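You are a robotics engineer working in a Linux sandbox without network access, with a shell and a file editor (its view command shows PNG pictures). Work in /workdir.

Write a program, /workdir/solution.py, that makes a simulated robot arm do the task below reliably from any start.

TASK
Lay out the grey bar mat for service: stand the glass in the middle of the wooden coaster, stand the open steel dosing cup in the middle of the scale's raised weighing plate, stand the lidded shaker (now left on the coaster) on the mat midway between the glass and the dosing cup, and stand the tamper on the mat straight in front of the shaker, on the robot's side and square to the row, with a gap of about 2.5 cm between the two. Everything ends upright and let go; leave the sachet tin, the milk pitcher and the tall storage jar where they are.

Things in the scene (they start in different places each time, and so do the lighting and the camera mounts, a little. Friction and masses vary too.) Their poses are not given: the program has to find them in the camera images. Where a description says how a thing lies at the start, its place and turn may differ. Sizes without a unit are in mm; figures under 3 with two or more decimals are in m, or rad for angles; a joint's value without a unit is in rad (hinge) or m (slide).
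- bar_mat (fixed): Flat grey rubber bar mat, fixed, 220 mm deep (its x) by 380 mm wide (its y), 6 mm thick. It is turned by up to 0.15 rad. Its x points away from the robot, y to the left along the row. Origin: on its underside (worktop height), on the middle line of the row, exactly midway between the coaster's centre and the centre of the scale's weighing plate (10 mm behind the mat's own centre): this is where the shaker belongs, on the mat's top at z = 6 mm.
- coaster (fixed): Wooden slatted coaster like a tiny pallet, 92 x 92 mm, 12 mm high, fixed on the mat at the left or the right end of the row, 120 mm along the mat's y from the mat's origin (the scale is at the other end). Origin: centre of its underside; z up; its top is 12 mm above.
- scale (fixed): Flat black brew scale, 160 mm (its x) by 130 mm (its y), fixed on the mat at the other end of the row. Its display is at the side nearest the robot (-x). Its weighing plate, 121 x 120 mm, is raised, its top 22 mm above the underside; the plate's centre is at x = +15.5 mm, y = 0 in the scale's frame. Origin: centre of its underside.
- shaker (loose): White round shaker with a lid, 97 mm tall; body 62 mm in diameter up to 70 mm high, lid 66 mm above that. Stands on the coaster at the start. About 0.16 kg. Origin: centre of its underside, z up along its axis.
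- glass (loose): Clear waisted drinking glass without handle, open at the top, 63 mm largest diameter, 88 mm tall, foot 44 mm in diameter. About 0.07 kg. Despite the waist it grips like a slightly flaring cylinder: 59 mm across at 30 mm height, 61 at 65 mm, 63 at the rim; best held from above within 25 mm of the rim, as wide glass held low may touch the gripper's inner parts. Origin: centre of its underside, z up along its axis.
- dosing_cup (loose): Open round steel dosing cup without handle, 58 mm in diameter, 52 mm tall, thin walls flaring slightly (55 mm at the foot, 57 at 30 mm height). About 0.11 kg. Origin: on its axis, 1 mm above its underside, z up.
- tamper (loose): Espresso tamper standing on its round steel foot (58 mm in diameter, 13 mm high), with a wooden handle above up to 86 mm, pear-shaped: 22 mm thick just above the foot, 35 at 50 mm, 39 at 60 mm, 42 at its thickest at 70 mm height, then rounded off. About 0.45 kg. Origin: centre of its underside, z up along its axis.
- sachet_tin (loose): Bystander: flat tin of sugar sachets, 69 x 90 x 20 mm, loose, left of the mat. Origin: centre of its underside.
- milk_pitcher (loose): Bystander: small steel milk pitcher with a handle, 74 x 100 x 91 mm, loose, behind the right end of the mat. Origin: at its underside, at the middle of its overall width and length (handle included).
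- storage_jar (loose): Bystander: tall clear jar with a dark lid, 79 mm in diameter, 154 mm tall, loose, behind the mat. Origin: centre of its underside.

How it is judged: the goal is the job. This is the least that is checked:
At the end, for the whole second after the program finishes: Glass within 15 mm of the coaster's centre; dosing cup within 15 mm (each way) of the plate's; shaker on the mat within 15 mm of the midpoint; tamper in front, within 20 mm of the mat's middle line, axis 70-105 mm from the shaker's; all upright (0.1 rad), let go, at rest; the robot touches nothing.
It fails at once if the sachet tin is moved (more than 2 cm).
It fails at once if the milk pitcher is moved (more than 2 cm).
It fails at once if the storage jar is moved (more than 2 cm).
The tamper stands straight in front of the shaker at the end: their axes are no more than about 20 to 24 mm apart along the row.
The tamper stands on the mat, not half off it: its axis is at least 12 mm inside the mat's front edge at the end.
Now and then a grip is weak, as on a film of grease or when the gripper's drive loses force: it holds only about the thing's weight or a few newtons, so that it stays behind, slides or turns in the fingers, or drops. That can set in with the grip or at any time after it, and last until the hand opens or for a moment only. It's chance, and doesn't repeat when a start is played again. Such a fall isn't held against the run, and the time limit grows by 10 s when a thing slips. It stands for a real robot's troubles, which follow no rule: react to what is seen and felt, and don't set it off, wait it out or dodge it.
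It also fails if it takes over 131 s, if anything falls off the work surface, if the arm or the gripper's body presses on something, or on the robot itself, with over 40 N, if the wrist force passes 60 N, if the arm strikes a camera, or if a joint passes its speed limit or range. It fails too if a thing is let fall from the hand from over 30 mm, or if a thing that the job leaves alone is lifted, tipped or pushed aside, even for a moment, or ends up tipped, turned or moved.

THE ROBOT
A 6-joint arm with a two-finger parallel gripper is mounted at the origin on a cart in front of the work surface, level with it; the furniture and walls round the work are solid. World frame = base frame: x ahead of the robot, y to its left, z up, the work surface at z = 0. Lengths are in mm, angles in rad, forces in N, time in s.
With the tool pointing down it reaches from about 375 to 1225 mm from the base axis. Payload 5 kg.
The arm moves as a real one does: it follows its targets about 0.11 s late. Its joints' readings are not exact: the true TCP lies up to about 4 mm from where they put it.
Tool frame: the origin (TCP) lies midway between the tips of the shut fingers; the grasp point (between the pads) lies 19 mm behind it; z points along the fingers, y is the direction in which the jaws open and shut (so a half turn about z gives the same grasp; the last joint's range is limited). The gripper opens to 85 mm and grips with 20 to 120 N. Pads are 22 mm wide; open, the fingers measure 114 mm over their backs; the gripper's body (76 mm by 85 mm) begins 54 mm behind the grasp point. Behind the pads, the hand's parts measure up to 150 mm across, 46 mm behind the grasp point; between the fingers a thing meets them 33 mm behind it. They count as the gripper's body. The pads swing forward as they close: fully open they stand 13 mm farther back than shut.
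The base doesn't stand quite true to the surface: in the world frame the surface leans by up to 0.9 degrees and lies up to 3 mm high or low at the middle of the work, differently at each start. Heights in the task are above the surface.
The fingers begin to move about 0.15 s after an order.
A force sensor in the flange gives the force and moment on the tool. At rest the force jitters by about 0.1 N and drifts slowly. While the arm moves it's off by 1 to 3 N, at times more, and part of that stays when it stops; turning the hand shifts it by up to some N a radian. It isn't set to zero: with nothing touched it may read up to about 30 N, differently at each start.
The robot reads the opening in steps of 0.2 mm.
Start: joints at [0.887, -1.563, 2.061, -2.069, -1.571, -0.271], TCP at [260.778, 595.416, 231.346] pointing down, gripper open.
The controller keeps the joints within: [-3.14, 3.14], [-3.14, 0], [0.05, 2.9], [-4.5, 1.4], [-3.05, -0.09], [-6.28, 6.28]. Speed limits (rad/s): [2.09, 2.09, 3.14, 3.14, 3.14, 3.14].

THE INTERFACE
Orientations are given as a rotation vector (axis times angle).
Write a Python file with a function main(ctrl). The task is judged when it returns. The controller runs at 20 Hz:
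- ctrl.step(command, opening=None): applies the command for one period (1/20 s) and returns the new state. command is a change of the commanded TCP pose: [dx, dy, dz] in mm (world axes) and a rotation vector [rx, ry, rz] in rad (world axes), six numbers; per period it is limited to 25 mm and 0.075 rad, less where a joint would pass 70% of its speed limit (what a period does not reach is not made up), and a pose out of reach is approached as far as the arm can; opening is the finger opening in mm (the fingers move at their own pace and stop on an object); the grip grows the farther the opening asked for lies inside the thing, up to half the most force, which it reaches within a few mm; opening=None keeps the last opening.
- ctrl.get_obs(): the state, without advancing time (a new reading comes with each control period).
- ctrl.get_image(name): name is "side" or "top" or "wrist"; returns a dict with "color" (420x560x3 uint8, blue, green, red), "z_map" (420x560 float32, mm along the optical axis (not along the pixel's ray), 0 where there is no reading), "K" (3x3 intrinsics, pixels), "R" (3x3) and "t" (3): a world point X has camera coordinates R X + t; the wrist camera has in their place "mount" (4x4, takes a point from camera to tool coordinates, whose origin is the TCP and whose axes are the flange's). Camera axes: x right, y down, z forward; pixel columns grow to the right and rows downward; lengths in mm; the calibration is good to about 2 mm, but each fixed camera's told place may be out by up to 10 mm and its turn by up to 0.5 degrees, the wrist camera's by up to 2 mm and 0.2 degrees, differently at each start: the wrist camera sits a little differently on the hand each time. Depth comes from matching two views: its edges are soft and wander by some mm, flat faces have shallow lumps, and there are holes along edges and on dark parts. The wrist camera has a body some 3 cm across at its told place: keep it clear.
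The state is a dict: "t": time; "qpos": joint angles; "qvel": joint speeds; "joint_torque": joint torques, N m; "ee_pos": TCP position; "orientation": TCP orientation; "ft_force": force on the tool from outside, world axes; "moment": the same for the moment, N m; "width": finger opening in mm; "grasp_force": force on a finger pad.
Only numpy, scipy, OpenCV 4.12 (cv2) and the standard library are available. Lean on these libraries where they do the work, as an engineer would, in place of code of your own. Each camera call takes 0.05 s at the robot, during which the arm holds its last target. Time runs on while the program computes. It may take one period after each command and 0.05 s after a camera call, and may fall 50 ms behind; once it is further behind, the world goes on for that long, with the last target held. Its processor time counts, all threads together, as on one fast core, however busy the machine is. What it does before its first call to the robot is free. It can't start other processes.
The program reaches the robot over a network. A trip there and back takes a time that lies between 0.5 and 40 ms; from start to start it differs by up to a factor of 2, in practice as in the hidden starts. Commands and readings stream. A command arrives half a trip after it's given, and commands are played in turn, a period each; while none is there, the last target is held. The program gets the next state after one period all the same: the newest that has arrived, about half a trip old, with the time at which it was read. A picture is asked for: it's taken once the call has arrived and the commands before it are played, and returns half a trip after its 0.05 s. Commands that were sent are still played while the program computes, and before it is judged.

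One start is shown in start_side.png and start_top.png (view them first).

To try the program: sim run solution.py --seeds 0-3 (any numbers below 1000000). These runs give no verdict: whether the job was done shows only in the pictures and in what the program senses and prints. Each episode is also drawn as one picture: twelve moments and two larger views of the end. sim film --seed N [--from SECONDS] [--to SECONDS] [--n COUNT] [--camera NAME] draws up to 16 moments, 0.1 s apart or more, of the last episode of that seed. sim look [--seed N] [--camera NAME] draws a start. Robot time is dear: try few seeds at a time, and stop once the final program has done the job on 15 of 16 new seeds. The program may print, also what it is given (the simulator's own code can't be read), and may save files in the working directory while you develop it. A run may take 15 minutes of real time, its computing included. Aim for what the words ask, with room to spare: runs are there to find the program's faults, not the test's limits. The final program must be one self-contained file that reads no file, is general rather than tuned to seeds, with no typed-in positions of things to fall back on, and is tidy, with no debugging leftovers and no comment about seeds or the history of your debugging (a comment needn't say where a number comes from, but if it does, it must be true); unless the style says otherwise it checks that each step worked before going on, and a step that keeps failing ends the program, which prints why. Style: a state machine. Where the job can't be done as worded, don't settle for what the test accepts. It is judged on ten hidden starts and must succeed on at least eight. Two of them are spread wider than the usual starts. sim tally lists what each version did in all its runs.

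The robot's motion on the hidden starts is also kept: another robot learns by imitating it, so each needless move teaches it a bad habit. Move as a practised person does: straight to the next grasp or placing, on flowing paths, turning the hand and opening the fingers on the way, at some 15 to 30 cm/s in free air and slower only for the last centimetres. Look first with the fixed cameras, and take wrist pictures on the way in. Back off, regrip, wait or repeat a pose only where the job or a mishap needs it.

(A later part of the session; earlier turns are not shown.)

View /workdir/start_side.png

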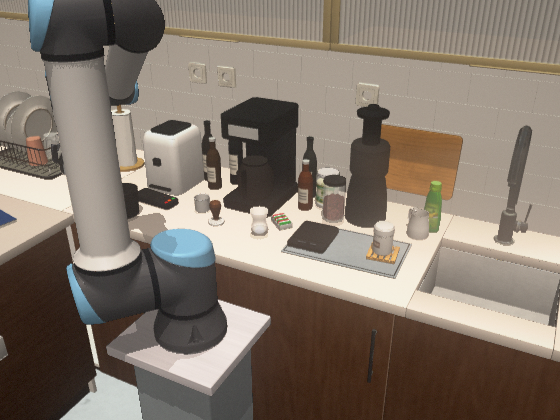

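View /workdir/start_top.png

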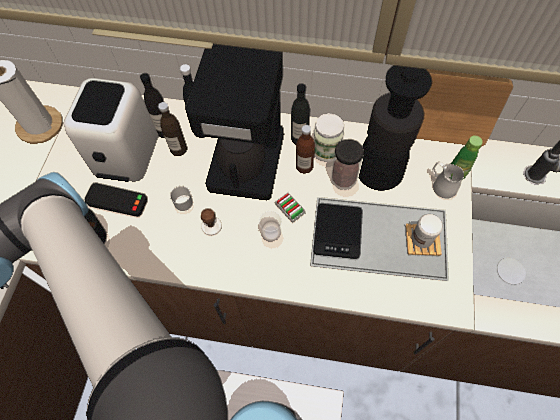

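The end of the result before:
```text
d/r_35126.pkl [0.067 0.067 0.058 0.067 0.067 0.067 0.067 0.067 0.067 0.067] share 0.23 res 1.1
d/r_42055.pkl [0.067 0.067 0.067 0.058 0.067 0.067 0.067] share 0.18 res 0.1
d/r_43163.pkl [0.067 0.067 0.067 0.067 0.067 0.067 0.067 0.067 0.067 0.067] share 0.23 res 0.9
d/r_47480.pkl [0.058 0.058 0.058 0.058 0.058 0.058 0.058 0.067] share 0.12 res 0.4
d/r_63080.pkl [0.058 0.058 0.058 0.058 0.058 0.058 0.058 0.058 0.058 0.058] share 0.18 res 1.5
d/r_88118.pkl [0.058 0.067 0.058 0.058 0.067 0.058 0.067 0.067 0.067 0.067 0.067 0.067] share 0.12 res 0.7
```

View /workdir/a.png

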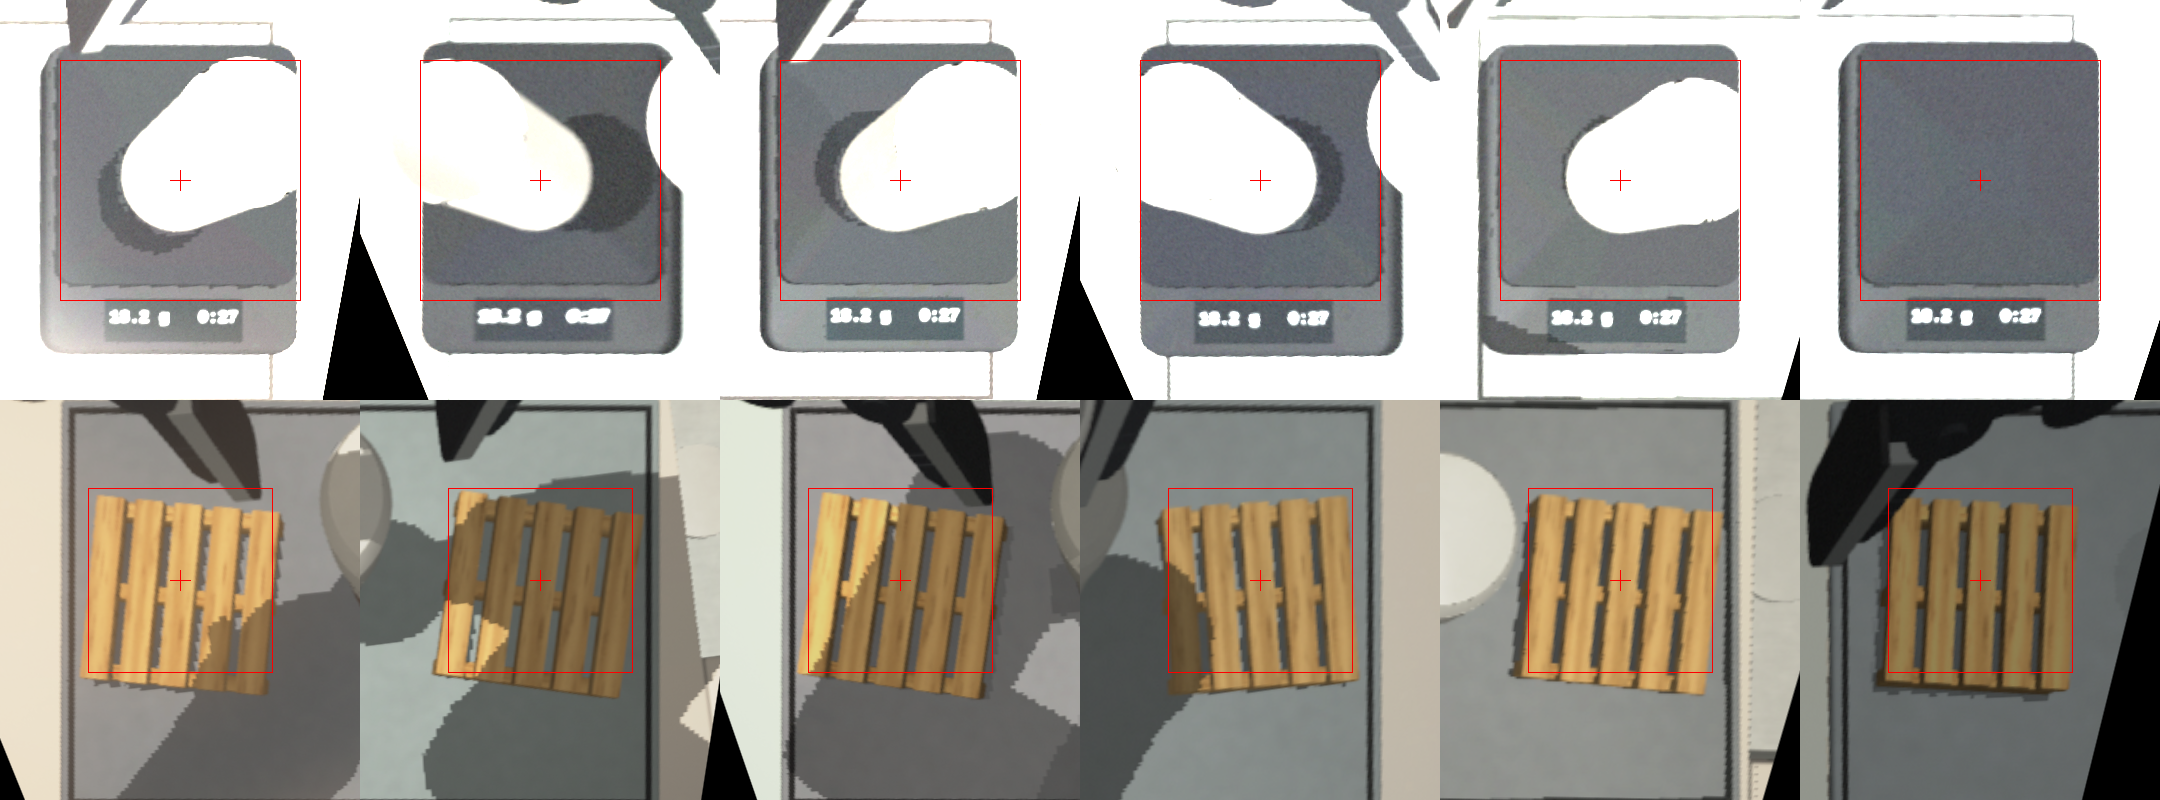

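```bash
cd /workdir; cp solution.py v1.py; python3 - <<'E'
s=open('solution.py').read()
def rep(a,b):
    global s
    assert s.count(a)==1,(s.count(a),a)
    s=s.replace(a,b)
def between(a,b,new):
    global s
    i=s.index(a);j=s.index(b,i) if b else len(s)
    s=s[:i]+new+s[j:]
rep("from scipy.spatial import cKDTree\n","")
between("ROW_END = 120.0","CRUISE_SPEED,",'''ROW_END = 120.0
PLATE_X, COASTER_X = 7.75, -7.75        # the plate lies 15.5 behind the scale's own centre
COASTER_HALF = 46.0
SCALE_FRONT, SCALE_BACK, SCALE_HALF_WIDTH = PLATE_X - 95.5, PLATE_X + 64.5, 65.0
TAMPER_AHEAD = 31.0 + 25.0 + 29.0       # shaker's radius, the gap, tamper's radius

''')
between("SQUEEZE = 8.0","\n\nclass Stuck",'''SQUEEZE = 8.0                           # how far inside a thing the fingers are told to close
HOVER = 2.0                             # height from which a thing is crept down on its place
TOUCH_FORCE, BUMP_FORCE = 4.0, 14.0
SLIDE_LIMIT, TILT_LIMIT = 6.0, 0.15
PLACE_TOLERANCE = 8.0
VOXEL = 8.0
VIEW_HEIGHT = 190.0
MAX_TRIES = 6
''')
rep('''def hand_rotation(pose):''','''def disc(radius, step):
    """Level offsets on a grid within a radius, the nearest first."""
    count = int(radius / step)
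    offsets = step * np.mgrid[-count:count + 1, -count:count + 1, 0:1].reshape(3, -1).T
    reach = np.linalg.norm(offsets, axis=1)
    return offsets[reach.argsort()][:(reach <= radius).sum()]


def ring(radius, height, count):
    angles = np.arange(count) * 2 * np.pi / count
    return np.c_[radius * np.cos(angles), radius * np.sin(angles), np.full(count, height)]


def rounded(start, corner, end):
    """Points of the curve that rounds off a corner."""
    u = np.linspace(0, 1, 24)[:, None]
    return (1 - u) ** 2 * start + 2 * u * (1 - u) * corner + u ** 2 * end


def arc_length(line):
    return np.r_[0, np.cumsum(np.linalg.norm(np.diff(line, axis=0), axis=1))]


def resample(at, along, rows):
    return np.column_stack([np.interp(at, along, column) for column in rows.T])


def hand_rotation(pose):''')
between("class Thing:","class View:",'''class Thing:
    """A loose round thing: its outline (radius, height), how it is held, and where it is."""

    def __init__(self, name, outline, grip_width, grip_height):
        self.name, self.grip_width, self.grip_height = name, grip_width, grip_height
        self.radius, self.height = np.max(outline, axis=0)
        self.opening = min(MAX_OPENING, grip_width + 24)
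        cover = [(0, 0), (self.radius, 0), (self.radius, 14), (grip_width / 2, 15),
                 (grip_width / 2, self.height), (0, self.height)]
        self._surface = self._distance_table(outline, filled=False)
        self._solid = self._distance_table(cover, filled=True)
        self.base, self.axis = None, UP     # centre of the underside, direction of the top
        self.placed = False
        self.in_doubt = False               # it may not be where it is believed to be
        self.tries = 0

    @staticmethod
    def _distance_table(outline, filled):
        """Distance from an outline by height (from -80) and radius, in half millimetres."""
        canvas = np.full((560, 260), 255, np.uint8)
        polygon = [np.int32((np.array(outline) + (0, 80)) * 2)]
        cv2.polylines(canvas, polygon, False, 0)
        if filled:
            cv2.fillPoly(canvas, polygon, 0)
        return cv2.distanceTransform(canvas, cv2.DIST_L2, cv2.DIST_MASK_PRECISE) / 2

    def distance(self, points, base, axis=UP, solid=False):
        """Distance of points from the thing's surface, or from a solid cover of it, at a pose."""
        offset = points - base
        along = offset @ axis
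        radial = np.sqrt(np.maximum((offset * offset).sum(-1) - along * along, 0))
        return ndimage.map_coordinates(self._solid if solid else self._surface,
                                       [(along + 80) * 2, radial * 2], order=1, mode="nearest")

    def spheres(self):
        """Small spheres round the foot and the middle of the thing, standing at the origin."""
        points = np.vstack([ring(self.radius - 2, 4, 8),
                            ring(self.grip_width / 2 - 2, self.height / 2, 6)])
        return np.c_[points, np.full(len(points), 4.0)]

    def best_of(self, points, bases, axis=UP):
        """The one of several candidate places that explains the most points."""
        misfit = self.distance(thin(points, 200)[None], bases[:, None], axis)
        return bases[np.minimum(misfit, 6).sum(1).argmin()]

    def fit_standing(self, points, guess, reach):
        """Base of the thing standing within reach of the guess, or None if it isn't there."""
        offset = points - guess
        near = points[(np.hypot(offset[:, 0], offset[:, 1]) < reach + self.radius + 8)
                      & (offset[:, 2] > 16) & (offset[:, 2] < self.height + 25)]
        if len(near) < 40:
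            return None
        base = self.best_of(near, guess + disc(reach, 4.0))
        near = near[np.linalg.norm((near - base)[:, :2], axis=1) < self.radius + 8]
        if len(near) < 40:
            return None
        sample = thin(near, 400)
        xy = optimize.least_squares(lambda p: self.distance(sample, np.r_[p, base[2]]), base[:2],
                                    loss="cauchy", f_scale=1.5, max_nfev=12, xtol=1e-4).x
        base = np.r_[xy, base[2]]
        on = self.distance(near, base) < 4
        if on.mean() < 0.65 or np.percentile(near[on, 2], 98) < base[2] + self.height - 10:
            return None
        return base

    def fit_free(self, points, base, axis):
        """Refine a pose in all directions; returns base, axis and the share of points it fits."""
        sample = thin(points, 400)
        across = np.linalg.svd(axis[None])[2][1:]
        middle = base + axis * self.height / 2
        start = np.full(5, 10.0)            # away from zero, which sizes the solver's steps

        def pose(p):
            tilted = unit(axis + (p - start)[3:] @ across / 40)
            return middle + (p - start)[:3] - tilted * self.height / 2, tilted

        fit = optimize.least_squares(lambda p: self.distance(sample, *pose(p)), start, loss="cauchy",
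                                     f_scale=1.5, max_nfev=12, xtol=1e-3, diff_step=0.01)
        return *pose(fit.x), (fit.fun < 3).mean()

    def fit_anyhow(self, points):
        """The best pose, standing, leaning or lying, for points that show only this thing."""
        centre, top = points.mean(0), np.percentile(points[:, 2], 98)
        starts = [(np.r_[centre[:2], top - self.height], UP)]
        starts += [(np.r_[centre[:2], top - self.radius] - axis * self.height / 2, axis)
                   for axis in ring(1, 0, 8)]
        fits = [self.fit_free(points, self.best_of(points, base + disc(20, 5.0), axis), axis)
                for base, axis in starts]
        return max(fits, key=lambda fit: fit[2] + 0.05 * fit[1][2])


def make_things():
    """The things in the order in which they are best moved."""
    return [
        Thing("dosing cup", [(0, 1), (26.5, 1), (28.5, 52)], 58, 38),
        Thing("shaker", [(0, 0), (31, 0), (31, 70), (33, 71), (33, 88), (29, 94), (20, 96),
                         (0, 97)], 66, 82),
        Thing("glass", [(0, 3), (21, 3), (25, 12), (28, 24), (26, 36), (23, 46), (22, 55),
                        (24, 66), (31, 88)], 63, 69),
        Thing("tamper", [(0, 0), (29, 0), (29, 8), (11, 14), (11, 24), (17.5, 50), (19.5, 60),
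                         (21, 70), (19, 78), (12, 84), (0, 86)], 42, 64),
    ]


''')
rep('''        self.solid = spread[v, u] < 30      # not one of the stray points along a depth edge
''','''        self.spread = spread[v, u]          # large for the stray points along a depth edge
''')
rep('''def fit_plane(''','''class WristView(View):
    """A wrist picture, taken with the tool at a pose (4x4), without the points on the hand."""

    def __init__(self, image, tool, opening):
        camera = np.linalg.inv(tool @ image["mount"])
        super().__init__(image, camera[:3, :3], camera[:3, 3], stride=2)
        in_tool = (self.points - tool[:3, 3]) @ tool[:3, :3]
        x, y, z = in_tool.T
        is_hand = (z < -50) | (z < 3) & (abs(x) < 15) & (abs(abs(y) - opening / 2 - 17) < 20)
        self.points, self.in_tool = self.points[~is_hand], in_tool[~is_hand]
        self.spread = self.spread[~is_hand]


def fit_plane(''')
rep('''        self.shift = np.zeros(2)                # correction of the top camera's positions
        self.fixtures = None
''','''        self.shift = np.zeros(3)                # correction of the top camera's positions
        self.front_edge = None                  # x at which the worktop begins
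        self.field, self.field_corner = None, None  # distance from whatever is left alone
''')
rep("(abs(x) < COASTER_HALF) &","(abs(x - COASTER_X) < COASTER_HALF) &")
between("    def ground(self, point):","    @staticmethod\n    def _smear_of",'''    def ground(self, points):
        """The points at which a thing would stand at these places."""
        height = self.worktop(points) + self.level(points)
        return np.concatenate([points[..., :2], height[..., None]], axis=-1)

    def goal(self, thing):
        end = ROW_END * self.scale_side
        spot = {self.cup: (PLATE_X, end), self.shaker: (0, 0), self.glass: (COASTER_X, -end),
                self.tamper: (-TAMPER_AHEAD, 0)}[thing]
        return self.ground(self.mat_xy + turn2(self.mat_yaw) @ spot)

    def off_goal(self, thing):
        return np.linalg.norm((thing.base - self.goal(thing))[:2])

    def goal_is_free(self, thing):
        goal = self.goal(thing)
        return all(np.linalg.norm((other.base - goal)[:2]) > thing.radius + other.radius + 8
                   for other in self.others(thing))

    def others(self, thing):
        return [t for t in self.things if t is not thing and t.base is not None]

    def gap(self, spheres, without=None):
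        """Free space between spheres (..., 4) and the nearest obstacle."""
        centres = spheres[..., :3]
        surveyed = centres - self.shift - self.worktop(centres)[..., None] * UP
        nearest = ndimage.map_coordinates(
            self.field, np.moveaxis((surveyed - self.field_corner) / VOXEL, -1, 0),
            order=1, mode="nearest")
        for other in self.others(without):
            nearest = np.minimum(nearest, other.distance(centres, other.base, other.axis, True))
        return nearest - spheres[..., 3]

    # The first look, with the top camera.

    def survey(self, view, hand):
        points = view.points
        within_reach = np.hypot(points[:, 0], points[:, 1]) < 1000
        ahead = within_reach & (points[:, 0] > 0.9 * MIN_REACH)
        flat = thin(points[ahead & (abs(points[:, 2]) < 30)], 6000)
        self.plane = fit_plane(flat, flat[:, 2], np.array([0, 0, np.median(flat[:, 2])]))
        points = np.c_[points[:, :2], points[:, 2] - self.worktop(points)]
        facing = (points[:, 0] > 0.7 * MIN_REACH) & (abs(points[:, 1]) < points[:, 0])
        self.front_edge = np.percentile(points[facing & (abs(points[:, 2]) < 8), 0], 1)
        is_arm = (np.linalg.norm(points[:, :2] - hand[:2], axis=1) < 200) & (points[:, 2] > 150)
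        keep = ahead & ~is_arm & (points[:, 2] > 12) & (points[:, 2] < 700)
        points, is_fixture = points[keep], view.spread[keep] < 30
        self._find_mat(view, points)
        self.plane = np.zeros(3)    # the camera's own height is less sure than the nominal one
        self._find_things(points)
        for thing in self.others(None):
            is_fixture &= ~self._smear_of(thing, points, -view.R.T @ view.t)
        self._map_fixtures(points[is_fixture], hand)

    def _map_fixtures(self, points, hand):
        """Tabulate the distance from the fixtures over the space in which the hand works."""
        work = np.array([hand[:2], self.mat_xy - (0, MAT_HALF_WIDTH)]
                        + [thing.base[:2] for thing in self.others(None)])
        self.field_corner = np.r_[work.min(0) - (0, 200), 0]
        size = np.int32((np.r_[work.max(0) + 200, 660] - self.field_corner) / VOXEL)
        cells = np.int32(np.rint((points - self.field_corner) / VOXEL))
        empty = np.ones(size, bool)
        empty[tuple(cells[((cells >= 0) & (cells < size)).all(1)].T)] = False
        self.field = ndimage.distance_transform_edt(empty, VOXEL)

''')
rep('''        low = points[abs(points[:, 2] - PLATE_TOP) < 10]
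        raised = np.c_[low[:, :2], low[:, 2] + self.worktop(low)]
        brightness = view.sample(raised[:30000, None])[0][:, 0]
        dark = low[:30000][brightness < np.log(np.percentile(view.color, 90) * 0.35 + 10)]
''','''        low = thin(points[abs(points[:, 2] - PLATE_TOP) < 10], 30000)
        brightness = view.sample((low + self.worktop(low)[:, None] * UP)[:, None])[0][:, 0]
        dark = low[brightness < np.log(np.percentile(view.color, 90) * 0.35 + 10)]
''')
between("        score, side, xy, yaw = max(","        if score < 25",'''        matches = []
        for side in (-1, 1):
            for yaw in np.arange(-0.3, 0.31, 0.06):
                origin = scale - turn2(yaw) @ (middle, side * ROW_END)
                xy, yaw, support = self._match_outline(view, origin, yaw, 20)
                matches.append((support.sum(), side, xy, yaw))
        score, side, xy, yaw = max(matches, key=lambda match: match[0])
''')
rep("response = (step + line) / 2 *","response = (0.3 * step + 0.7 * line) *")
rep("np.hypot(x, y + ROW_END * self.scale_side)","np.hypot(x - COASTER_X, y + ROW_END * self.scale_side)")
rep('''        free = (abs(y) > MAT_HALF_WIDTH) & (x < MAT_BACK) | (y > MAT_HALF_WIDTH + 40)
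        free |= x < MAT_FRONT
''','''        behind_mat = (x > MAT_BACK) & (y < MAT_HALF_WIDTH + 40)     # where the bystanders are
        free = (self.level(places) == 0) & ~behind_mat
''')
rep("            thing.score = score[best]\n","")
rep('''                steps = np.arange(-5.0, 6.0)
                thing.base = thing.best_of(near, np.r_[places[best], level]
                                           + np.array([(i, j, 0) for i in steps for j in steps]))
''','''                thing.base = thing.best_of(near, np.r_[places[best], level] + disc(6, 1.0))
''')
rep('''                free &= np.linalg.norm(places - places[best], axis=2) > 55
''','''                free &= np.linalg.norm(places - places[best], axis=2) > 55
            else:
                thing.in_doubt = True
''')
between("    def measure(self, view, thing):","# ----------------------------------------------------------------------------------- motion",'''    def measure(self, view, thing, reach=20):
        """Find a thing near where it is believed to be; True if it is there."""
        first = not self.shift.any()
        base, axis = thing.fit_standing(view.points, self.ground(thing.base),
                                        32 if first else reach), UP
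        if base is None:
            points = self._loose_points(view, thing)
            points = points[thing.distance(points, thing.base, thing.axis) < 12]
            if first or len(points) < 150:
                return False
            base, axis, share = thing.fit_free(points, thing.base, thing.axis)
            if share < 0.8 or axis[2] < 0.85:
                return False
        if first:
            self.shift = (base - thing.base) * (1, 1, 0)
            self.mat_xy = self.mat_xy + self.shift[:2] * ~self.mat_measured
            for other in self.others(thing):
                other.base = self.ground(other.base + self.shift)
        self._note(thing, base, axis)
        return True

    def find(self, view, thing):
        """Look for a thing anywhere in a picture, in any attitude; True if it is found."""
        points = self._loose_points(view, thing)
        if len(points) < 100:
            return False
        cells = np.int32((points[:, :2] - points[:, :2].min(0)) / 6)
        counts = np.zeros(cells.max(0) + 1)
        np.add.at(counts, tuple(cells.T), 1)
        labels = ndimage.label(counts > 1, np.ones((3, 3)))[0][tuple(cells.T)]
        sizes = np.bincount(labels)[1:]
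        for label in np.argsort(-sizes)[:3]:
            if sizes[label] > 100:
                base, axis, share = thing.fit_anyhow(points[labels == label + 1])
                if share > 0.75:
                    self._note(thing, base, axis)
                    return True
        return False

    def _loose_points(self, view, thing):
        """The points of a picture that belong to no fixture and to no other thing."""
        points = view.points[view.spread < 30]
        height = points[:, 2] - self.ground(points)[:, 2]
        points = points[(height > 10) & (height < 130) & (points[:, 0] > self.front_edge - 30)]
        return points[self.gap(np.pad(points, ((0, 0), (0, 1))), thing) > 12]

    def _note(self, thing, base, axis):
        thing.base, thing.axis, thing.in_doubt = base, axis, False
        thing.placed = axis[2] > 0.995 and self.off_goal(thing) < PLACE_TOLERANCE


''')
between("def arch(","def pace(",'''def arch(start, end, rise, fall, heights, bow, step):
    """Poses along a path that rises straight, crosses on rounded corners and comes down straight.

    heights are those at the start, middle and end of the crossing; bow is its sideways offset at
    even intervals. Also returns which of the poses lie between the two straight legs.
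    """
    chord = (end - start)[:2]
    track = np.linspace(start[:2], end[:2], len(bow)) + bow[:, None] * unit(chord[::-1] * (-1, 1))
    along_track = arc_length(track)
    length = along_track[-1]
    a, via, b = np.c_[(0, length / 2, length), heights]
    a_out, b_in = (p + unit(via - p) * min(80, np.linalg.norm(via - p)) for p in (a, b))
    profile = np.vstack([(0, start[2]), rounded(np.r_[0, start[2] + rise], a, a_out),
                         rounded(a_out, via, b_in), rounded(b_in, b, np.r_[length, end[2] + fall]),
                         (length, end[2])])
    along = arc_length(profile)
    s = np.linspace(0, along[-1], int(along[-1] / step) + 4)
    across, z = resample(s, along, profile).T
    u = np.clip((s - rise) / max(along[-1] - rise - fall, 1e-6), 0, 1)
    angles = start[3:] + (u + smoothstep(u))[:, None] / 2 * (end - start)[3:]
    return np.c_[resample(across, along_track, track), z, angles], (u > 0) & (u < 1)


def plan_route(scene, start, end, rise, fall, spheres, load=None):
    """The shortest arch from start to end that keeps the tool-frame spheres clear of obstacles.

    A load is kept low and over the worktop, so it goes round things rather than over them.
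    """
    length = np.linalg.norm((end - start)[:2])
    rounding = min(25.0, length / 2)
    low = np.array([start[2] + rise + rounding * (rise > 0), 0, end[2] + fall + rounding])
    low[1] = (low[0] + low[2]) / 2
    profiles = {tuple(np.maximum(low, (low.min() + extra) * np.array(part)))
                for extra in (0, 20, 45, 70, 95, 130) for part in ((1, 1, 0), (0, 1, 1), (1, 1, 1))}
    u = np.linspace(0, 1, 160)
    shapes = [u * (1 - u)] + ([u ** 4 * (1 - u), u * (1 - u) ** 4] if load and length > 250 else [])
    bows = [0 * u] + [side * size * shape / shape.max() for size in (30, 60, 90, 125, 160)
                      for side in (-1, 1) for shape in shapes if size < length / 2.5]
    options = []
    for bow in bows:
        detour = arc_length(np.c_[u * length, bow])[-1] + 0.1 * abs(bow).max()
        options += [(detour + (1.2 if load else 0.6) * (heights - low).sum(), heights, bow)
                    for heights in profiles]
    best_cost, best = np.inf, None
    for cost, heights, bow in sorted(options, key=lambda option: option[0]):
        if cost >= best_cost:
            break
        poses, crossing = arch(start, end, rise, fall, heights, bow, step=20)
        poses = poses[crossing]
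        if len(poses):
            to_ends = np.minimum(*(np.linalg.norm((poses - p)[:, :2], axis=1) for p in (start, end)))
            wanted = np.minimum(ROUTE_MARGIN, 8 + 0.3 * to_ends)
            lacking = [wanted - scene.gap(place_spheres(spheres, poses), load).min(1),
                       MIN_REACH - np.hypot(poses[:, 0], poses[:, 1])]
            if load:
                lacking.append(min(scene.front_edge + 50, start[0], end[0]) - poses[:, 0])
            cost += 1.5 * (np.maximum(lacking, 0) ** 2).sum()
        if cost < best_cost:
            best_cost, best = cost, (heights, bow)
    return arch(start, end, rise, fall, *best, step=3)[0]


''')
rep("def pace(poses, end_speed=0.0):","def pace(poses, end_speed=40.0):")
rep("max(end_speed, 40 * (end_speed == 0)) + 6 * (s[-1] - s))","end_speed + 6 * (s[-1] - s))")
rep("limit[0], limit[-1] = 0, end_speed","limit[0] = 0")
rep("    return np.c_[tuple(np.interp(ticks, t, poses[:, i]) for i in range(5))]","    return resample(ticks, t, poses)")
rep('''        self.pose = self.measured_pose(np.pi)
        self.path = np.empty((0, 5))''','''        self.pose = self.measured_pose(np.pi)       # the pose last commanded
        self.path = np.empty((0, 5))                # the poses still to come, one per period''')
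rep('''        share = np.clip(1 - PERIOD / max(self.obs["t"] - before["t"], PERIOD), 0, 1)''',
'''        # The picture is taken about one period before the reading that follows it.
        share = 0.8 * (1 - PERIOD / max(self.obs["t"] - before["t"], PERIOD))''')
between("        camera = np.linalg.inv(tool @ image[\"mount\"])\n        view = View","    def remaining","        return WristView(image, tool, self.obs[\"width\"])\n\n")
between("    def retarget(","# ---------------------------------------------------------------------------- state machine",'''    def retarget(self, pose):
        """Bend the rest of the path smoothly so that it ends at a corrected pose."""
        if not len(self.path):
            self.path = self.pose[None]
        change = pose - self.path[-1]
        crossing = (np.linalg.norm((self.path - self.path[-1])[:, :2], axis=1) > 1).sum()
        periods = max(crossing, 3, int(np.linalg.norm(change[:3]) / 4))
        self.path = np.pad(self.path, ((0, max(0, periods - len(self.path))), (0, 0)), "edge")
        self.path += smoothstep(np.arange(1, len(self.path) + 1) / periods)[:, None] * change

    def push(self):
        """The force on the hand that has newly arisen."""
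        return self.forces[-1] - np.median(self.forces[:5], axis=0)

    def tare(self):
        self.forces = [self.forces[-1]] * len(self.forces)

    def stop(self):
        """Give up the path and come to rest without rising any further."""
        self.path = self.path[:0]
        if self.pose[2] > self.obs["ee_pos"][2] + 3:
            self.send(np.r_[self.pose[:2], self.obs["ee_pos"][2] + 3, self.pose[3:]])

    def yield_to_contact(self):
        """Give up the path and take the place the hand has reached as the target."""
        self.path = self.path[:0]
        self.send(self.measured_pose(self.pose[3]))

    def follow(self, poses, opening=None):
        """Go along a path; False if the hand bumps into something."""
        self.path = pace(poses)
        self.tare()
        while len(self.path):
            self.advance(opening)
            if np.linalg.norm(self.push()) > BUMP_FORCE:
                self.yield_to_contact()
                return False
        return True


''')
between("class State(Enum):","def main(",'''class State(Enum):
    SURVEY = auto()
    CHOOSE = auto()
    APPROACH = auto()
    GRIP = auto()
    CARRY = auto()
    SET_DOWN = auto()
    RELEASE = auto()
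    WITHDRAW = auto()
    LOWER = auto()          # this state and the next two are for mishaps only
    REGRIP = auto()
    SEARCH = auto()
    DONE = auto()


class Job:
    """Each state is a method of the same name that does its step and returns the next state."""

    def __init__(self, ctrl):
        self.ctrl, self.arm, self.scene = ctrl, Arm(ctrl), Scene()
        self.thing = None           # the thing being moved
        self.grasp = None           # the hand pose at which it is gripped
        self.held_base = None       # its base and axis in the tool frame
        self.held_axis = None
        self.held_width = None      # opening and pad force of the sound grip
        self.held_force = None
        self.spot = None            # where it is lowered when the grip fails
        self.dropped = False
        self.just_placed = None     # a thing let go, to be checked as the hand leaves

    def run(self):
        state = State.SURVEY
        while state is not State.DONE:
            state = getattr(self, state.name.lower())()
        self.say("the mat is laid out")

    def say(self, text):
        print(f"{self.arm.obs['t']:5.1f} s  {text}")

    # Hand poses.

    def room(self, thing, poses):
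        """Free space round the open hand at each of some poses at a thing, and just above them."""
        raised = np.vstack([poses, poses + (0, 0, 35, 0, 0)])
        gaps = self.scene.gap(place_spheres(hand_spheres(thing.opening), raised), thing)
        return gaps.min(1).reshape(2, -1).min(0)

    def best_pose(self, thing, poses):
        """Of some poses, one with room, little turning and the camera on the robot's side."""
        poses = np.array(poses)
        room = self.room(thing, poses)
        cost = (np.maximum(HAND_MARGIN - room, 0) * 0.3 + abs(poses[:, 3] - np.pi)
                + 0.5 * abs(poses[:, 3] - self.arm.pose[3]) + 4 * abs(poses[:, 4]))
        return poses[cost.argmin()], room[cost.argmin()]

    @staticmethod
    def grasp_pose(thing, yaw, pitch):
        fingers = hand_rotation([0, 0, 0, yaw, pitch]).apply(UP)
        point = thing.base + thing.grip_height * thing.axis
        return np.r_[point + fingers * pad_depth(thing.grip_width), yaw, pitch]

    def hover_pose(self, spot, yaw):
        """The hand pose that holds the thing upright just above a spot."""
        pitch = np.arctan2(self.held_axis[0], -self.held_axis[2])
        if abs(pitch - self.arm.pose[4]) < 0.05:
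            pitch = self.arm.pose[4]
        offset = hand_rotation([0, 0, 0, yaw, pitch]).apply(self.held_base)
        return np.r_[spot + HOVER * UP - offset, yaw, pitch]

    def held_position(self):
        return self.arm.pose[:3] + hand_rotation(self.arm.pose).apply(self.held_base)

    def rise_to_clear(self):
        """How far the hand must rise to get its fingers out from among the things."""
        tcp = self.arm.pose[:3]
        return max([0.0] + [t.base[2] + t.height + 2 - tcp[2] for t in self.scene.others(None)
                            if np.linalg.norm((t.base - tcp)[:2]) < 70])

    def free_spot(self):
        """A level, clear place close to the carried thing on which to stand it, or None."""
        scene, thing, here = self.scene, self.thing, self.held_position()
        for known in (scene.goal(thing), thing.base):
            if np.linalg.norm((known - here)[:2]) < 40:
                return known
        spots = scene.ground(here + disc(48, 8.0))
        level = np.ptp(scene.level(spots[:, None] + ring(thing.radius + 3, 0, 12)), axis=1) == 0
        body = np.pad(spots + 16 * UP, ((0, 0), (0, 1)))[:, None] + thing.spheres()
        poses = self.hover_pose(np.zeros(3), self.arm.pose[3]) + np.pad(spots, ((0, 0), (0, 2)))
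        good = (level & (scene.gap(body, thing).min(1) > 8) & (self.room(thing, poses) > 6)
                & (spots[:, 0] > scene.front_edge + thing.radius + 10)
                & (np.hypot(spots[:, 0], spots[:, 1]) > MIN_REACH))
        return spots[good.argmax()] if good.any() else None

    # Checks.

    def count_try(self):
        self.thing.tries += 1
        if self.thing.tries > MAX_TRIES:
            raise Stuck(f"the {self.thing.name} could not be placed in {MAX_TRIES} tries")

    def await_open(self):
        """Let the fingers come off the thing last held."""
        if self.held_width is None:
            return
        for _ in range(20):
            if self.arm.obs["width"] > self.thing_width + 4:
                self.held_width = None
                return
            self.arm.advance()
        raise Stuck("the fingers do not open")

    def has_dropped(self):
        obs = self.arm.obs
        self.dropped = obs["width"] < self.held_width - 3 and obs["grasp_force"] < 3
        if self.dropped:
            self.say(f"the {self.thing.name} has slipped out of the hand")
            self.arm.stop()
        return self.dropped

    def watch_held(self, view):
        """Measure how the thing sits in the hand; True if it has slid or turned since last seen."""
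        thing, points = self.thing, view.in_tool
        along = (points - self.held_base) @ self.held_axis
        radial = np.linalg.norm(points - self.held_base - along[:, None] * self.held_axis, axis=1)
        near = (radial < thing.radius + 10) & (along > -35) & (along < thing.height + 20)
        near[near] = view.points[near, 2] > self.scene.ground(view.points[near])[:, 2] + 8
        if near.sum() < 150:
            return True
        sunk = np.percentile(along[near], 98) - thing.height
        base, axis, share = thing.fit_free(points[near & (along > sunk)],
                                           self.held_base + sunk * self.held_axis, self.held_axis)
        self.say(f"   held {base.round(1)} {axis.round(2)} share {share:.2f} g {self.arm.obs['grasp_force']:.0f} mat {self.scene.mat_xy.round(1)}")  # DBG
        if share < 0.6:
            return True
        moved = ((self.held_base - base) @ axis > SLIDE_LIMIT
                 or np.linalg.norm(axis - self.held_axis) > TILT_LIMIT)
        self.held_base, self.held_axis = base, axis
        return moved

    def check_placed(self, view):
        thing, self.just_placed = self.just_placed, None
        if self.scene.measure(view, thing):
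            self.say(f"the {thing.name} stands {self.scene.off_goal(thing):.1f} mm from its place")
        else:
            self.say(f"the {thing.name} is not standing where it was let go")
            thing.in_doubt = True

    # States.

    def survey(self):
        image = self.ctrl.get_image("top")
        self.scene.survey(View(image, image["R"], image["t"], stride=1), self.arm.pose)
        return State.CHOOSE

    def choose(self):
        """Take the first thing whose place is free and that the hand has room to grip."""
        for self.thing in self.scene.things:
            if self.thing.in_doubt:
                return State.SEARCH
        waiting = [thing for thing in self.scene.things if not thing.placed]
        if not waiting:
            return State.WITHDRAW
        options = []
        for thing in filter(self.scene.goal_is_free, waiting):
            poses = [self.grasp_pose(thing, yaw, pitch) for yaw in HEADINGS for pitch in (0, -0.2)]
            options.append((thing, *self.best_pose(thing, poses)))
            if options[-1][2] > HAND_MARGIN / 2:
                break
        if not options:
            raise Stuck("the remaining things stand on one another's places")
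        self.thing, self.grasp, room = max(options, key=lambda option: option[2])
        self.say(f"   choose {self.thing.name} {self.grasp.round(2)} room {room:.0f}")  # DBG
        if room < -5:
            raise Stuck(f"there is no room for the hand at the {self.thing.name}")
        self.count_try()
        return State.APPROACH

    def approach(self):
        """Go to the grasp, checking the thing left behind and measuring the next on the way."""
        arm, scene, thing = self.arm, self.scene, self.thing
        rise, fall = self.rise_to_clear(), thing.base[2] + thing.height + 6 - self.grasp[2]
        clear = arm.pose[2] + rise
        route = plan_route(scene, arm.pose, self.grasp, rise, fall, hand_spheres(MAX_OPENING))
        self.await_open()
        arm.path = pace(route)
        arm.tare()
        look_distances = [100, 40]
        while len(arm.path):
            risen = arm.obs["ee_pos"][2] > clear - 15 or not self.just_placed
            if self.just_placed and risen:
                self.check_placed(arm.look())
            elif risen and look_distances and arm.remaining() < look_distances[0]:
                view = arm.look()
                scene.refine(view)
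                look_distances.pop(0)
                if scene.measure(view, thing):
                    look_distances.clear()
                    self.grasp = self.grasp_pose(thing, *self.grasp[3:])
                    self.say(f"   seen, change {(self.grasp - arm.path[-1])[:3].round(1)}")  # DBG
                    arm.retarget(self.grasp)
                elif not look_distances:
                    self.say(f"the {thing.name} is not where it was expected")
                    arm.stop()
                    return State.SEARCH
            arm.advance(thing.opening if risen else None)
            if np.linalg.norm(arm.push()) > BUMP_FORCE:
                self.say(f"the hand met something on its way to the {thing.name}")
                arm.yield_to_contact()
                return State.SEARCH
        return State.GRIP

    def grip(self):
        """Close the fingers, planning the carry while they move."""
        arm, scene, thing = self.arm, self.scene, self.thing
        arm.advance(thing.grip_width - SQUEEZE)
        to_tool = hand_rotation(arm.pose).inv()
        self.held_base = to_tool.apply(thing.base - arm.pose[:3])
        self.held_axis = to_tool.apply(thing.axis)
        self.dropped = False
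        end, _ = self.best_pose(thing, [self.hover_pose(scene.goal(thing), yaw) for yaw in HEADINGS])
        load = thing.spheres()
        load[:, :3] = self.held_base + to_tool.apply(load[:, :3])
        route = plan_route(scene, arm.pose, end, 20, 14,
                           np.vstack([hand_spheres(thing.grip_width), load]), thing)
        for _ in range(16):
            width = arm.obs["width"]
            arm.advance()
            if abs(arm.obs["width"] - width) < 0.5 and arm.obs["grasp_force"] > FIRM_GRIP:
                break
        self.held_width, self.held_force = arm.obs["width"], arm.obs["grasp_force"]
        self.say(f"   grip {self.held_width:.1f} {self.held_force:.0f} N route top {route[:, 2].max():.0f} end {end.round(2)}")  # DBG
        if abs(self.held_width - thing.grip_width) > 6.5 or self.held_force < FIRM_GRIP:
            self.say(f"no firm grip on the {thing.name}")
            return State.RELEASE
        arm.path = pace(route, CREEP_SPEED)
        return State.CARRY

    def carry(self):
        """Bring the thing over its place, watching it and the mat from lift-off to the last leg."""
        arm, scene, thing = self.arm, self.scene, self.thing
        last_look, failing = None, False
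        final_looks = [lambda: arm.remaining() < 50, lambda: arm.pose[2] < arm.path[-1, 2] + 16]
        while len(arm.path):
            if last_look is None:
                arm.tare()
                due = arm.obs["ee_pos"][2] > self.grasp[2] + 8
            elif final_looks and final_looks[0]():
                due = final_looks.pop(0)
            else:
                since = np.linalg.norm((arm.pose - last_look)[:2])
                due = since > 35 if failing else since > 170 and arm.remaining() > 130
            if due:
                view, last_look = arm.look(), arm.pose
                if final_looks:
                    scene.refine(view)
                failing |= self.watch_held(view)
                arm.retarget(self.hover_pose(scene.goal(thing), arm.path[-1, 3]))
            if not failing or self.spot is None:
                arm.advance()
            if self.has_dropped():
                return State.RELEASE
            if np.linalg.norm(arm.push()) > BUMP_FORCE or len(arm.path) < 5 and arm.push()[2] > 7:
                arm.yield_to_contact()
                self.spot = self.free_spot()
                if self.spot is None:
                    raise Stuck(f"the {thing.name} met something and cannot be put down")
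                return State.LOWER
            failing |= arm.obs["grasp_force"] < 0.8 * self.held_force
            self.spot = self.free_spot() if failing else None
            if self.spot is not None:
                self.say(f"the grip on the {thing.name} is failing")
                arm.stop()
                return State.LOWER
        return State.SET_DOWN

    def set_down(self):
        """Creep down until the wrist feels the thing stand."""
        arm = self.arm
        lowest = arm.pose[2] - HOVER - 6
        while arm.push()[2] < TOUCH_FORCE and arm.pose[2] > lowest:
            arm.send(arm.pose - (0, 0, CREEP_SPEED * PERIOD, 0, 0))
        self.say(f"   touch at {arm.obs['ee_pos'][2] - lowest - 6:.1f} {arm.push().round(1)}")  # DBG
        arm.yield_to_contact()
        return State.RELEASE

    def release(self):
        """Start to open the fingers; the next step is planned while they move."""
        thing = self.thing
        self.arm.advance(thing.opening)
        self.thing_width = thing.grip_width
        thing.base, thing.axis = self.scene.ground(self.held_position()), UP
        if self.dropped:
            for other in self.scene.others(thing):
                other.in_doubt |= np.linalg.norm(other.base - thing.base) < 130
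        elif self.scene.off_goal(thing) < PLACE_TOLERANCE:
            thing.placed, self.just_placed = True, thing
            return State.CHOOSE
        return State.REGRIP

    def withdraw(self):
        """Lift the hand clear and check the last thing."""
        arm = self.arm
        self.await_open()
        if self.just_placed or self.rise_to_clear() > 0:
            arm.follow(np.linspace(arm.pose, arm.pose + (0, 0, self.rise_to_clear() + 45, 0, 0), 20))
        if self.just_placed:
            self.check_placed(arm.look())
        finished = all(thing.placed and not thing.in_doubt for thing in self.scene.things)
        return State.DONE if finished else State.CHOOSE

    def lower(self):
        """Stand a thing that is sliding in the fingers on the spot, steering by its picture."""
        arm = self.arm
        for _ in range(25):
            self.watch_held(arm.look())
            way = self.hover_pose(self.spot, arm.pose[3]) - arm.pose
            aside = np.linalg.norm(way[:2])
            if aside < 2 and way[2] > -1.5 and abs(way[4]) < 0.05:
                return State.SET_DOWN
            way[:2] *= min(1, 22 / max(aside, 1))
            way[2] = 0 if aside > 30 else np.clip(0.55 * way[2], -16, 0)
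            way[4] = np.clip(way[4], -0.1, 0.1)
            for _ in range(2):
                arm.send(arm.pose + way / 2)
                if self.has_dropped():
                    return State.RELEASE
                if arm.push()[2] > 8:
                    arm.yield_to_contact()
                    return State.RELEASE
        raise Stuck(f"the {self.thing.name} could not be lowered")

    def regrip(self):
        """Take a thing that stands under the open hand anew."""
        arm, scene, thing = self.arm, self.scene, self.thing
        self.await_open()
        view = arm.look()
        if not scene.measure(view, thing, reach=28):
            return State.SEARCH
        for other in scene.others(thing):
            if other.in_doubt:
                scene.measure(view, other)
        self.grasp = self.grasp_pose(thing, *arm.pose[3:])
        unsure = any(other.in_doubt for other in scene.things)
        if thing.placed or unsure or self.room(thing, self.grasp[None])[0] < 4:
            return State.CHOOSE
        self.count_try()
        above = np.r_[self.grasp[:2], arm.pose[2:]]
        way = np.vstack([rounded(arm.pose, above, (2 * above + self.grasp) / 3)[:-1],
                         np.linspace((2 * above + self.grasp) / 3, self.grasp, 12)])
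        return State.GRIP if arm.follow(way) else State.SEARCH

    def search(self):
        """Look down on the worktop from one place after another until the thing is found."""
        arm, scene, thing = self.arm, self.scene, self.thing
        self.count_try()
        self.await_open()
        centre = (arm.pose if thing.base is None else thing.base)[1]
        x = scene.front_edge + 170 if thing.base is None else thing.base[0] + 50
        spheres = hand_spheres(MAX_OPENING)
        for aside in (0, -200, 200, -400):
            poses = np.array([(x - back, centre + aside, VIEW_HEIGHT, np.pi, 0)
                              for back in range(0, 240, 20)])
            good = ((scene.gap(place_spheres(spheres, poses)).min(1) > ROUTE_MARGIN)
                    & (np.hypot(poses[:, 0], poses[:, 1]) > MIN_REACH))
            if not good.any():
                continue
            rise = max(0.0, VIEW_HEIGHT - 45 - arm.pose[2])
            if not arm.follow(plan_route(scene, arm.pose, poses[good.argmax()], rise, 0, spheres)):
                raise Stuck(f"the hand met something while looking for the {thing.name}")
            view = arm.look()
            scene.refine(view)
            self.just_placed = None
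            for other in scene.others(thing):
                if other.in_doubt:
                    scene.measure(view, other)
            if thing.base is not None and scene.measure(view, thing) or scene.find(view, thing):
                self.say(f"   found {thing.name} {thing.base.round()} {thing.axis.round(2)}")  # DBG
                if thing.axis[2] < 0.85:
                    raise Stuck(f"the {thing.name} has fallen over")
                return State.CHOOSE
        raise Stuck(f"the {thing.name} cannot be found")


''')
rep("VOXEL = 8.0\n","VOXEL = 8.0\nHEADINGS = np.pi + np.arange(-8, 9) * np.pi / 12\n")
rep("TOUCH_FORCE, BUMP_FORCE = 4.0, 14.0","TOUCH_FORCE, BUMP_FORCE, FIRM_GRIP = 4.0, 14.0, 35.0")
rep("""            if not failing or self.spot is None:
                arm.advance()
""","""            arm.advance()
""")
rep("""                due = final_looks.pop(0)
""","""                final_looks.pop(0)
                due = True
""")
rep("""        if self.held_width is None:
            return
        for _ in range(20):
            if self.arm.obs["width"] > self.thing_width + 4:
                self.held_width = None
                return
""","""        for _ in range(20):
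            if self.arm.obs["width"] > self.free_width:
                return
""")
rep("self.thing_width = thing.grip_width","self.free_width = thing.grip_width + 4")
rep("        self.dropped = False\n        self.just_placed","        self.dropped = False\n        self.free_width = 0.0       # opening at which the fingers are off the thing last held\n        self.just_placed")
rep("""        arm.path = pace(route)
        arm.tare()""","""        arm.path = pace(route)
        arm.tare()""")
rep("""            if self.arm.obs["width"] > self.free_width:
                return""","""            if self.arm.obs["width"] > self.free_width:
                self.free_width = 0.0
                return""")
open('solution.py','w').write(s)
E
cat > t4.py <<'E'
import pickle,glob,time,numpy as np,cv2,sys
import solution as S
class C:
    def __init__(s,o):s.o=o
    def get_obs(s):return s.o
T=[]
for f in sorted(glob.glob('d/r_*.pkl'))[int(sys.argv[1]):int(sys.argv[2])]:
    r=pickle.load(open(f,'rb'));n,a,im,b=r['pics'][0];J=S.Job(C(a));sc=J.scene;arm=J.arm
    t=time.process_time();sc.survey(S.View(im,im['R'],im['t'],1),a['ee_pos']);print(f,'survey %.2f'%(time.process_time()-t),sc.front_edge.round())
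    px=lambda p:np.int32(np.c_[(650-p[:,1])*.7,(750-p[:,0])*.7])
    g=np.stack(np.meshgrid(750-np.arange(350)/.7,650-np.arange(840)/.7,indexing='ij'),-1);I=np.zeros((350,840,3),np.uint8)
    for z,c in((20,60),(45,100),(90,150),(200,220)):I[sc.gap(np.dstack([g,np.full(g.shape[:2],z),np.zeros(g.shape[:2])]))<7]=c
    for col in[(0,0,255),(0,255,0),(255,100,0),(255,0,255)]:
        J.say=lambda s:0;t=time.process_time();J.choose();th=J.thing
        R=S.plan_route(sc,arm.pose,J.grasp,J.rise_to_clear(),th.base[2]+th.height+6-J.grasp[2],S.hand_spheres(85));t1=time.process_time()-t;n1=len(S.pace(R))
        cv2.polylines(I,[px(R)],False,(0,140,140));arm.pose=J.grasp;t=time.process_time()
        tt=S.hand_rotation(arm.pose).inv();J.held_base=tt.apply(th.base-arm.pose[:3]);J.held_axis=tt.apply(S.UP)
        end,room=J.best_pose(th,[J.hover_pose(sc.goal(th),y) for y in S.HEADINGS]);load=th.spheres();load[:,:3]=J.held_base+tt.apply(load[:,:3]);sp=np.vstack([S.hand_spheres(th.grip_width),load])
        R2=S.plan_route(sc,arm.pose,end,20,14,sp,th);t2=time.process_time()-t
        gp=sc.gap(S.place_spheres(sp,R2[15:-12]),th).min()
        print('  %-10s plan %.2f %.2f  top %.0f  lift %.0f gap %.0f room %.0f yaw %.2f %.2f len %.0f/%.0f T %.1f %.1f'%(th.name,t1,t2,R[:,2].max(),R2[:,2].max()-J.held_base[2],gp,room,J.grasp[3],end[3],S.arc_length(R2[:,:3])[-1],np.linalg.norm((end-arm.pose)[:3]),n1/20,len(S.pace(R2,11))/20))
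        cv2.polylines(I,[px(R2)],False,col,2);th.base=sc.goal(th);th.placed=True;arm.pose=end;cv2.circle(I,tuple(px(th.base[None])[0].tolist()),21,col)
    T.append(I)
T+=[T[0]*0]*(len(T)%2);cv2.imwrite('a.png',np.vstack([np.hstack(T[i:i+2]) for i in range(0,len(T),2)]))
E
OMP_NUM_THREADS=1 python3 t4.py 0 8
```

View /workdir/a.png

```text
d/r_35126.pkl survey 0.22 350.0
  dosing cup plan 0.00 0.01  top 231  lift 65 gap 21 room 23 yaw 3.14 3.14 len 513/438 T 2.7 2.5
  shaker     plan 0.00 0.00  top 138  lift 57 gap 27 room 31 yaw 3.14 3.14 len 185/128 T 1.8 1.3
  glass      plan 0.00 0.00  top 128  lift 56 gap 26 room 22 yaw 3.14 3.14 len 376/322 T 2.5 2.0
  tamper     plan 0.00 0.01  top 130  lift 47 gap 23 room 29 yaw 3.14 3.14 len 592/530 T 2.5 2.8
d/r_38416.pkl survey 0.17 349.0
  dosing cup plan 0.00 0.08  top 231  lift 66 gap 26 room 23 yaw 3.14 3.14 len 611/431 T 2.2 2.9
  shaker     plan 0.00 0.00  top 137  lift 57 gap 24 room 33 yaw 3.14 3.14 len 166/108 T 1.8 1.2
  glass      plan 0.00 0.02  top 128  lift 57 gap 23 room 23 yaw 3.14 3.14 len 567/471 T 2.2 2.7
  tamper     plan 0.00 0.01  top 131  lift 47 gap 22 room 29 yaw 3.14 3.14 len 669/609 T 3.7 3.1
d/r_42055.pkl survey 0.19 363.0
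  dosing cup plan 0.00 0.00  top 231  lift 65 gap 24 room 23 yaw 3.14 3.14 len 524/470 T 2.3 2.5
  shaker     plan 0.00 0.00  top 138  lift 57 gap 26 room 33 yaw 3.14 3.14 len 181/124 T 1.8 1.3
  glass      plan 0.00 0.02  top 128  lift 57 gap 20 room 23 yaw 3.14 3.14 len 686/607 T 2.8 3.1
  tamper     plan 0.00 0.01  top 131  lift 65 gap 23 room 29 yaw 3.14 3.14 len 641/573 T 3.5 3.0
d/r_43163.pkl survey 0.19 356.0
  dosing cup plan 0.00 0.17  top 231  lift 115 gap 20 room 22 yaw 3.14 3.14 len 783/641 T 2.3 3.5
  shaker     plan 0.00 0.00  top 138  lift 57 gap 23 room 31 yaw 3.14 3.14 len 184/128 T 1.8 1.3
  glass      plan 0.00 0.00  top 128  lift 56 gap 26 room 22 yaw 3.14 3.14 len 380/326 T 2.5 2.0
  tamper     plan 0.00 0.00  top 129  lift 47 gap 22 room 29 yaw 3.14 3.14 len 444/390 T 2.0 2.2
d/r_47480.pkl survey 0.20 363.0
  dosing cup plan 0.00 0.00  top 231  lift 65 gap 27 room 23 yaw 3.14 3.14 len 408/354 T 2.3 2.1
  shaker     plan 0.00 0.00  top 137  lift 57 gap 24 room 33 yaw 3.14 3.14 len 173/115 T 1.8 1.2
  glass      plan 0.00 0.02  top 129  lift 58 gap 21 room 23 yaw 3.14 3.14 len 804/729 T 3.2 3.6
  tamper     plan 0.00 0.01  top 131  lift 65 gap 22 room 29 yaw 3.14 3.14 len 575/507 T 3.2 2.8
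d/r_63080.pkl survey 0.20 357.0
  dosing cup plan 0.00 0.00  top 231  lift 65 gap 27 room 23 yaw 3.14 3.14 len 408/354 T 2.5 2.1
  shaker     plan 0.00 0.00  top 137  lift 57 gap 24 room 31 yaw 3.14 3.14 len 175/118 T 1.8 1.2
  glass      plan 0.01 0.21  top 129  lift 140 gap 23 room 22 yaw 3.14 3.14 len 895/764 T 3.3 3.9
  tamper     plan 0.00 0.01  top 131  lift 65 gap 22 room 29 yaw 3.14 3.14 len 512/445 T 3.0 2.5
d/r_88118.pkl survey 0.20 356.0
  dosing cup plan 0.00 0.17  top 231  lift 115 gap 23 room 23 yaw 2.88 3.14 len 886/749 T 2.1 3.9
  shaker     plan 0.00 0.00  top 138  lift 57 gap 24 room 31 yaw 3.14 3.14 len 186/130 T 1.9 1.3
  glass      plan 0.00 0.00  top 128  lift 56 gap 26 room 22 yaw 3.14 3.14 len 340/286 T 2.4 1.9
  tamper     plan 0.00 0.00  top 131  lift 47 gap 23 room 29 yaw 3.14 3.14 len 648/594 T 2.8 3.0
```

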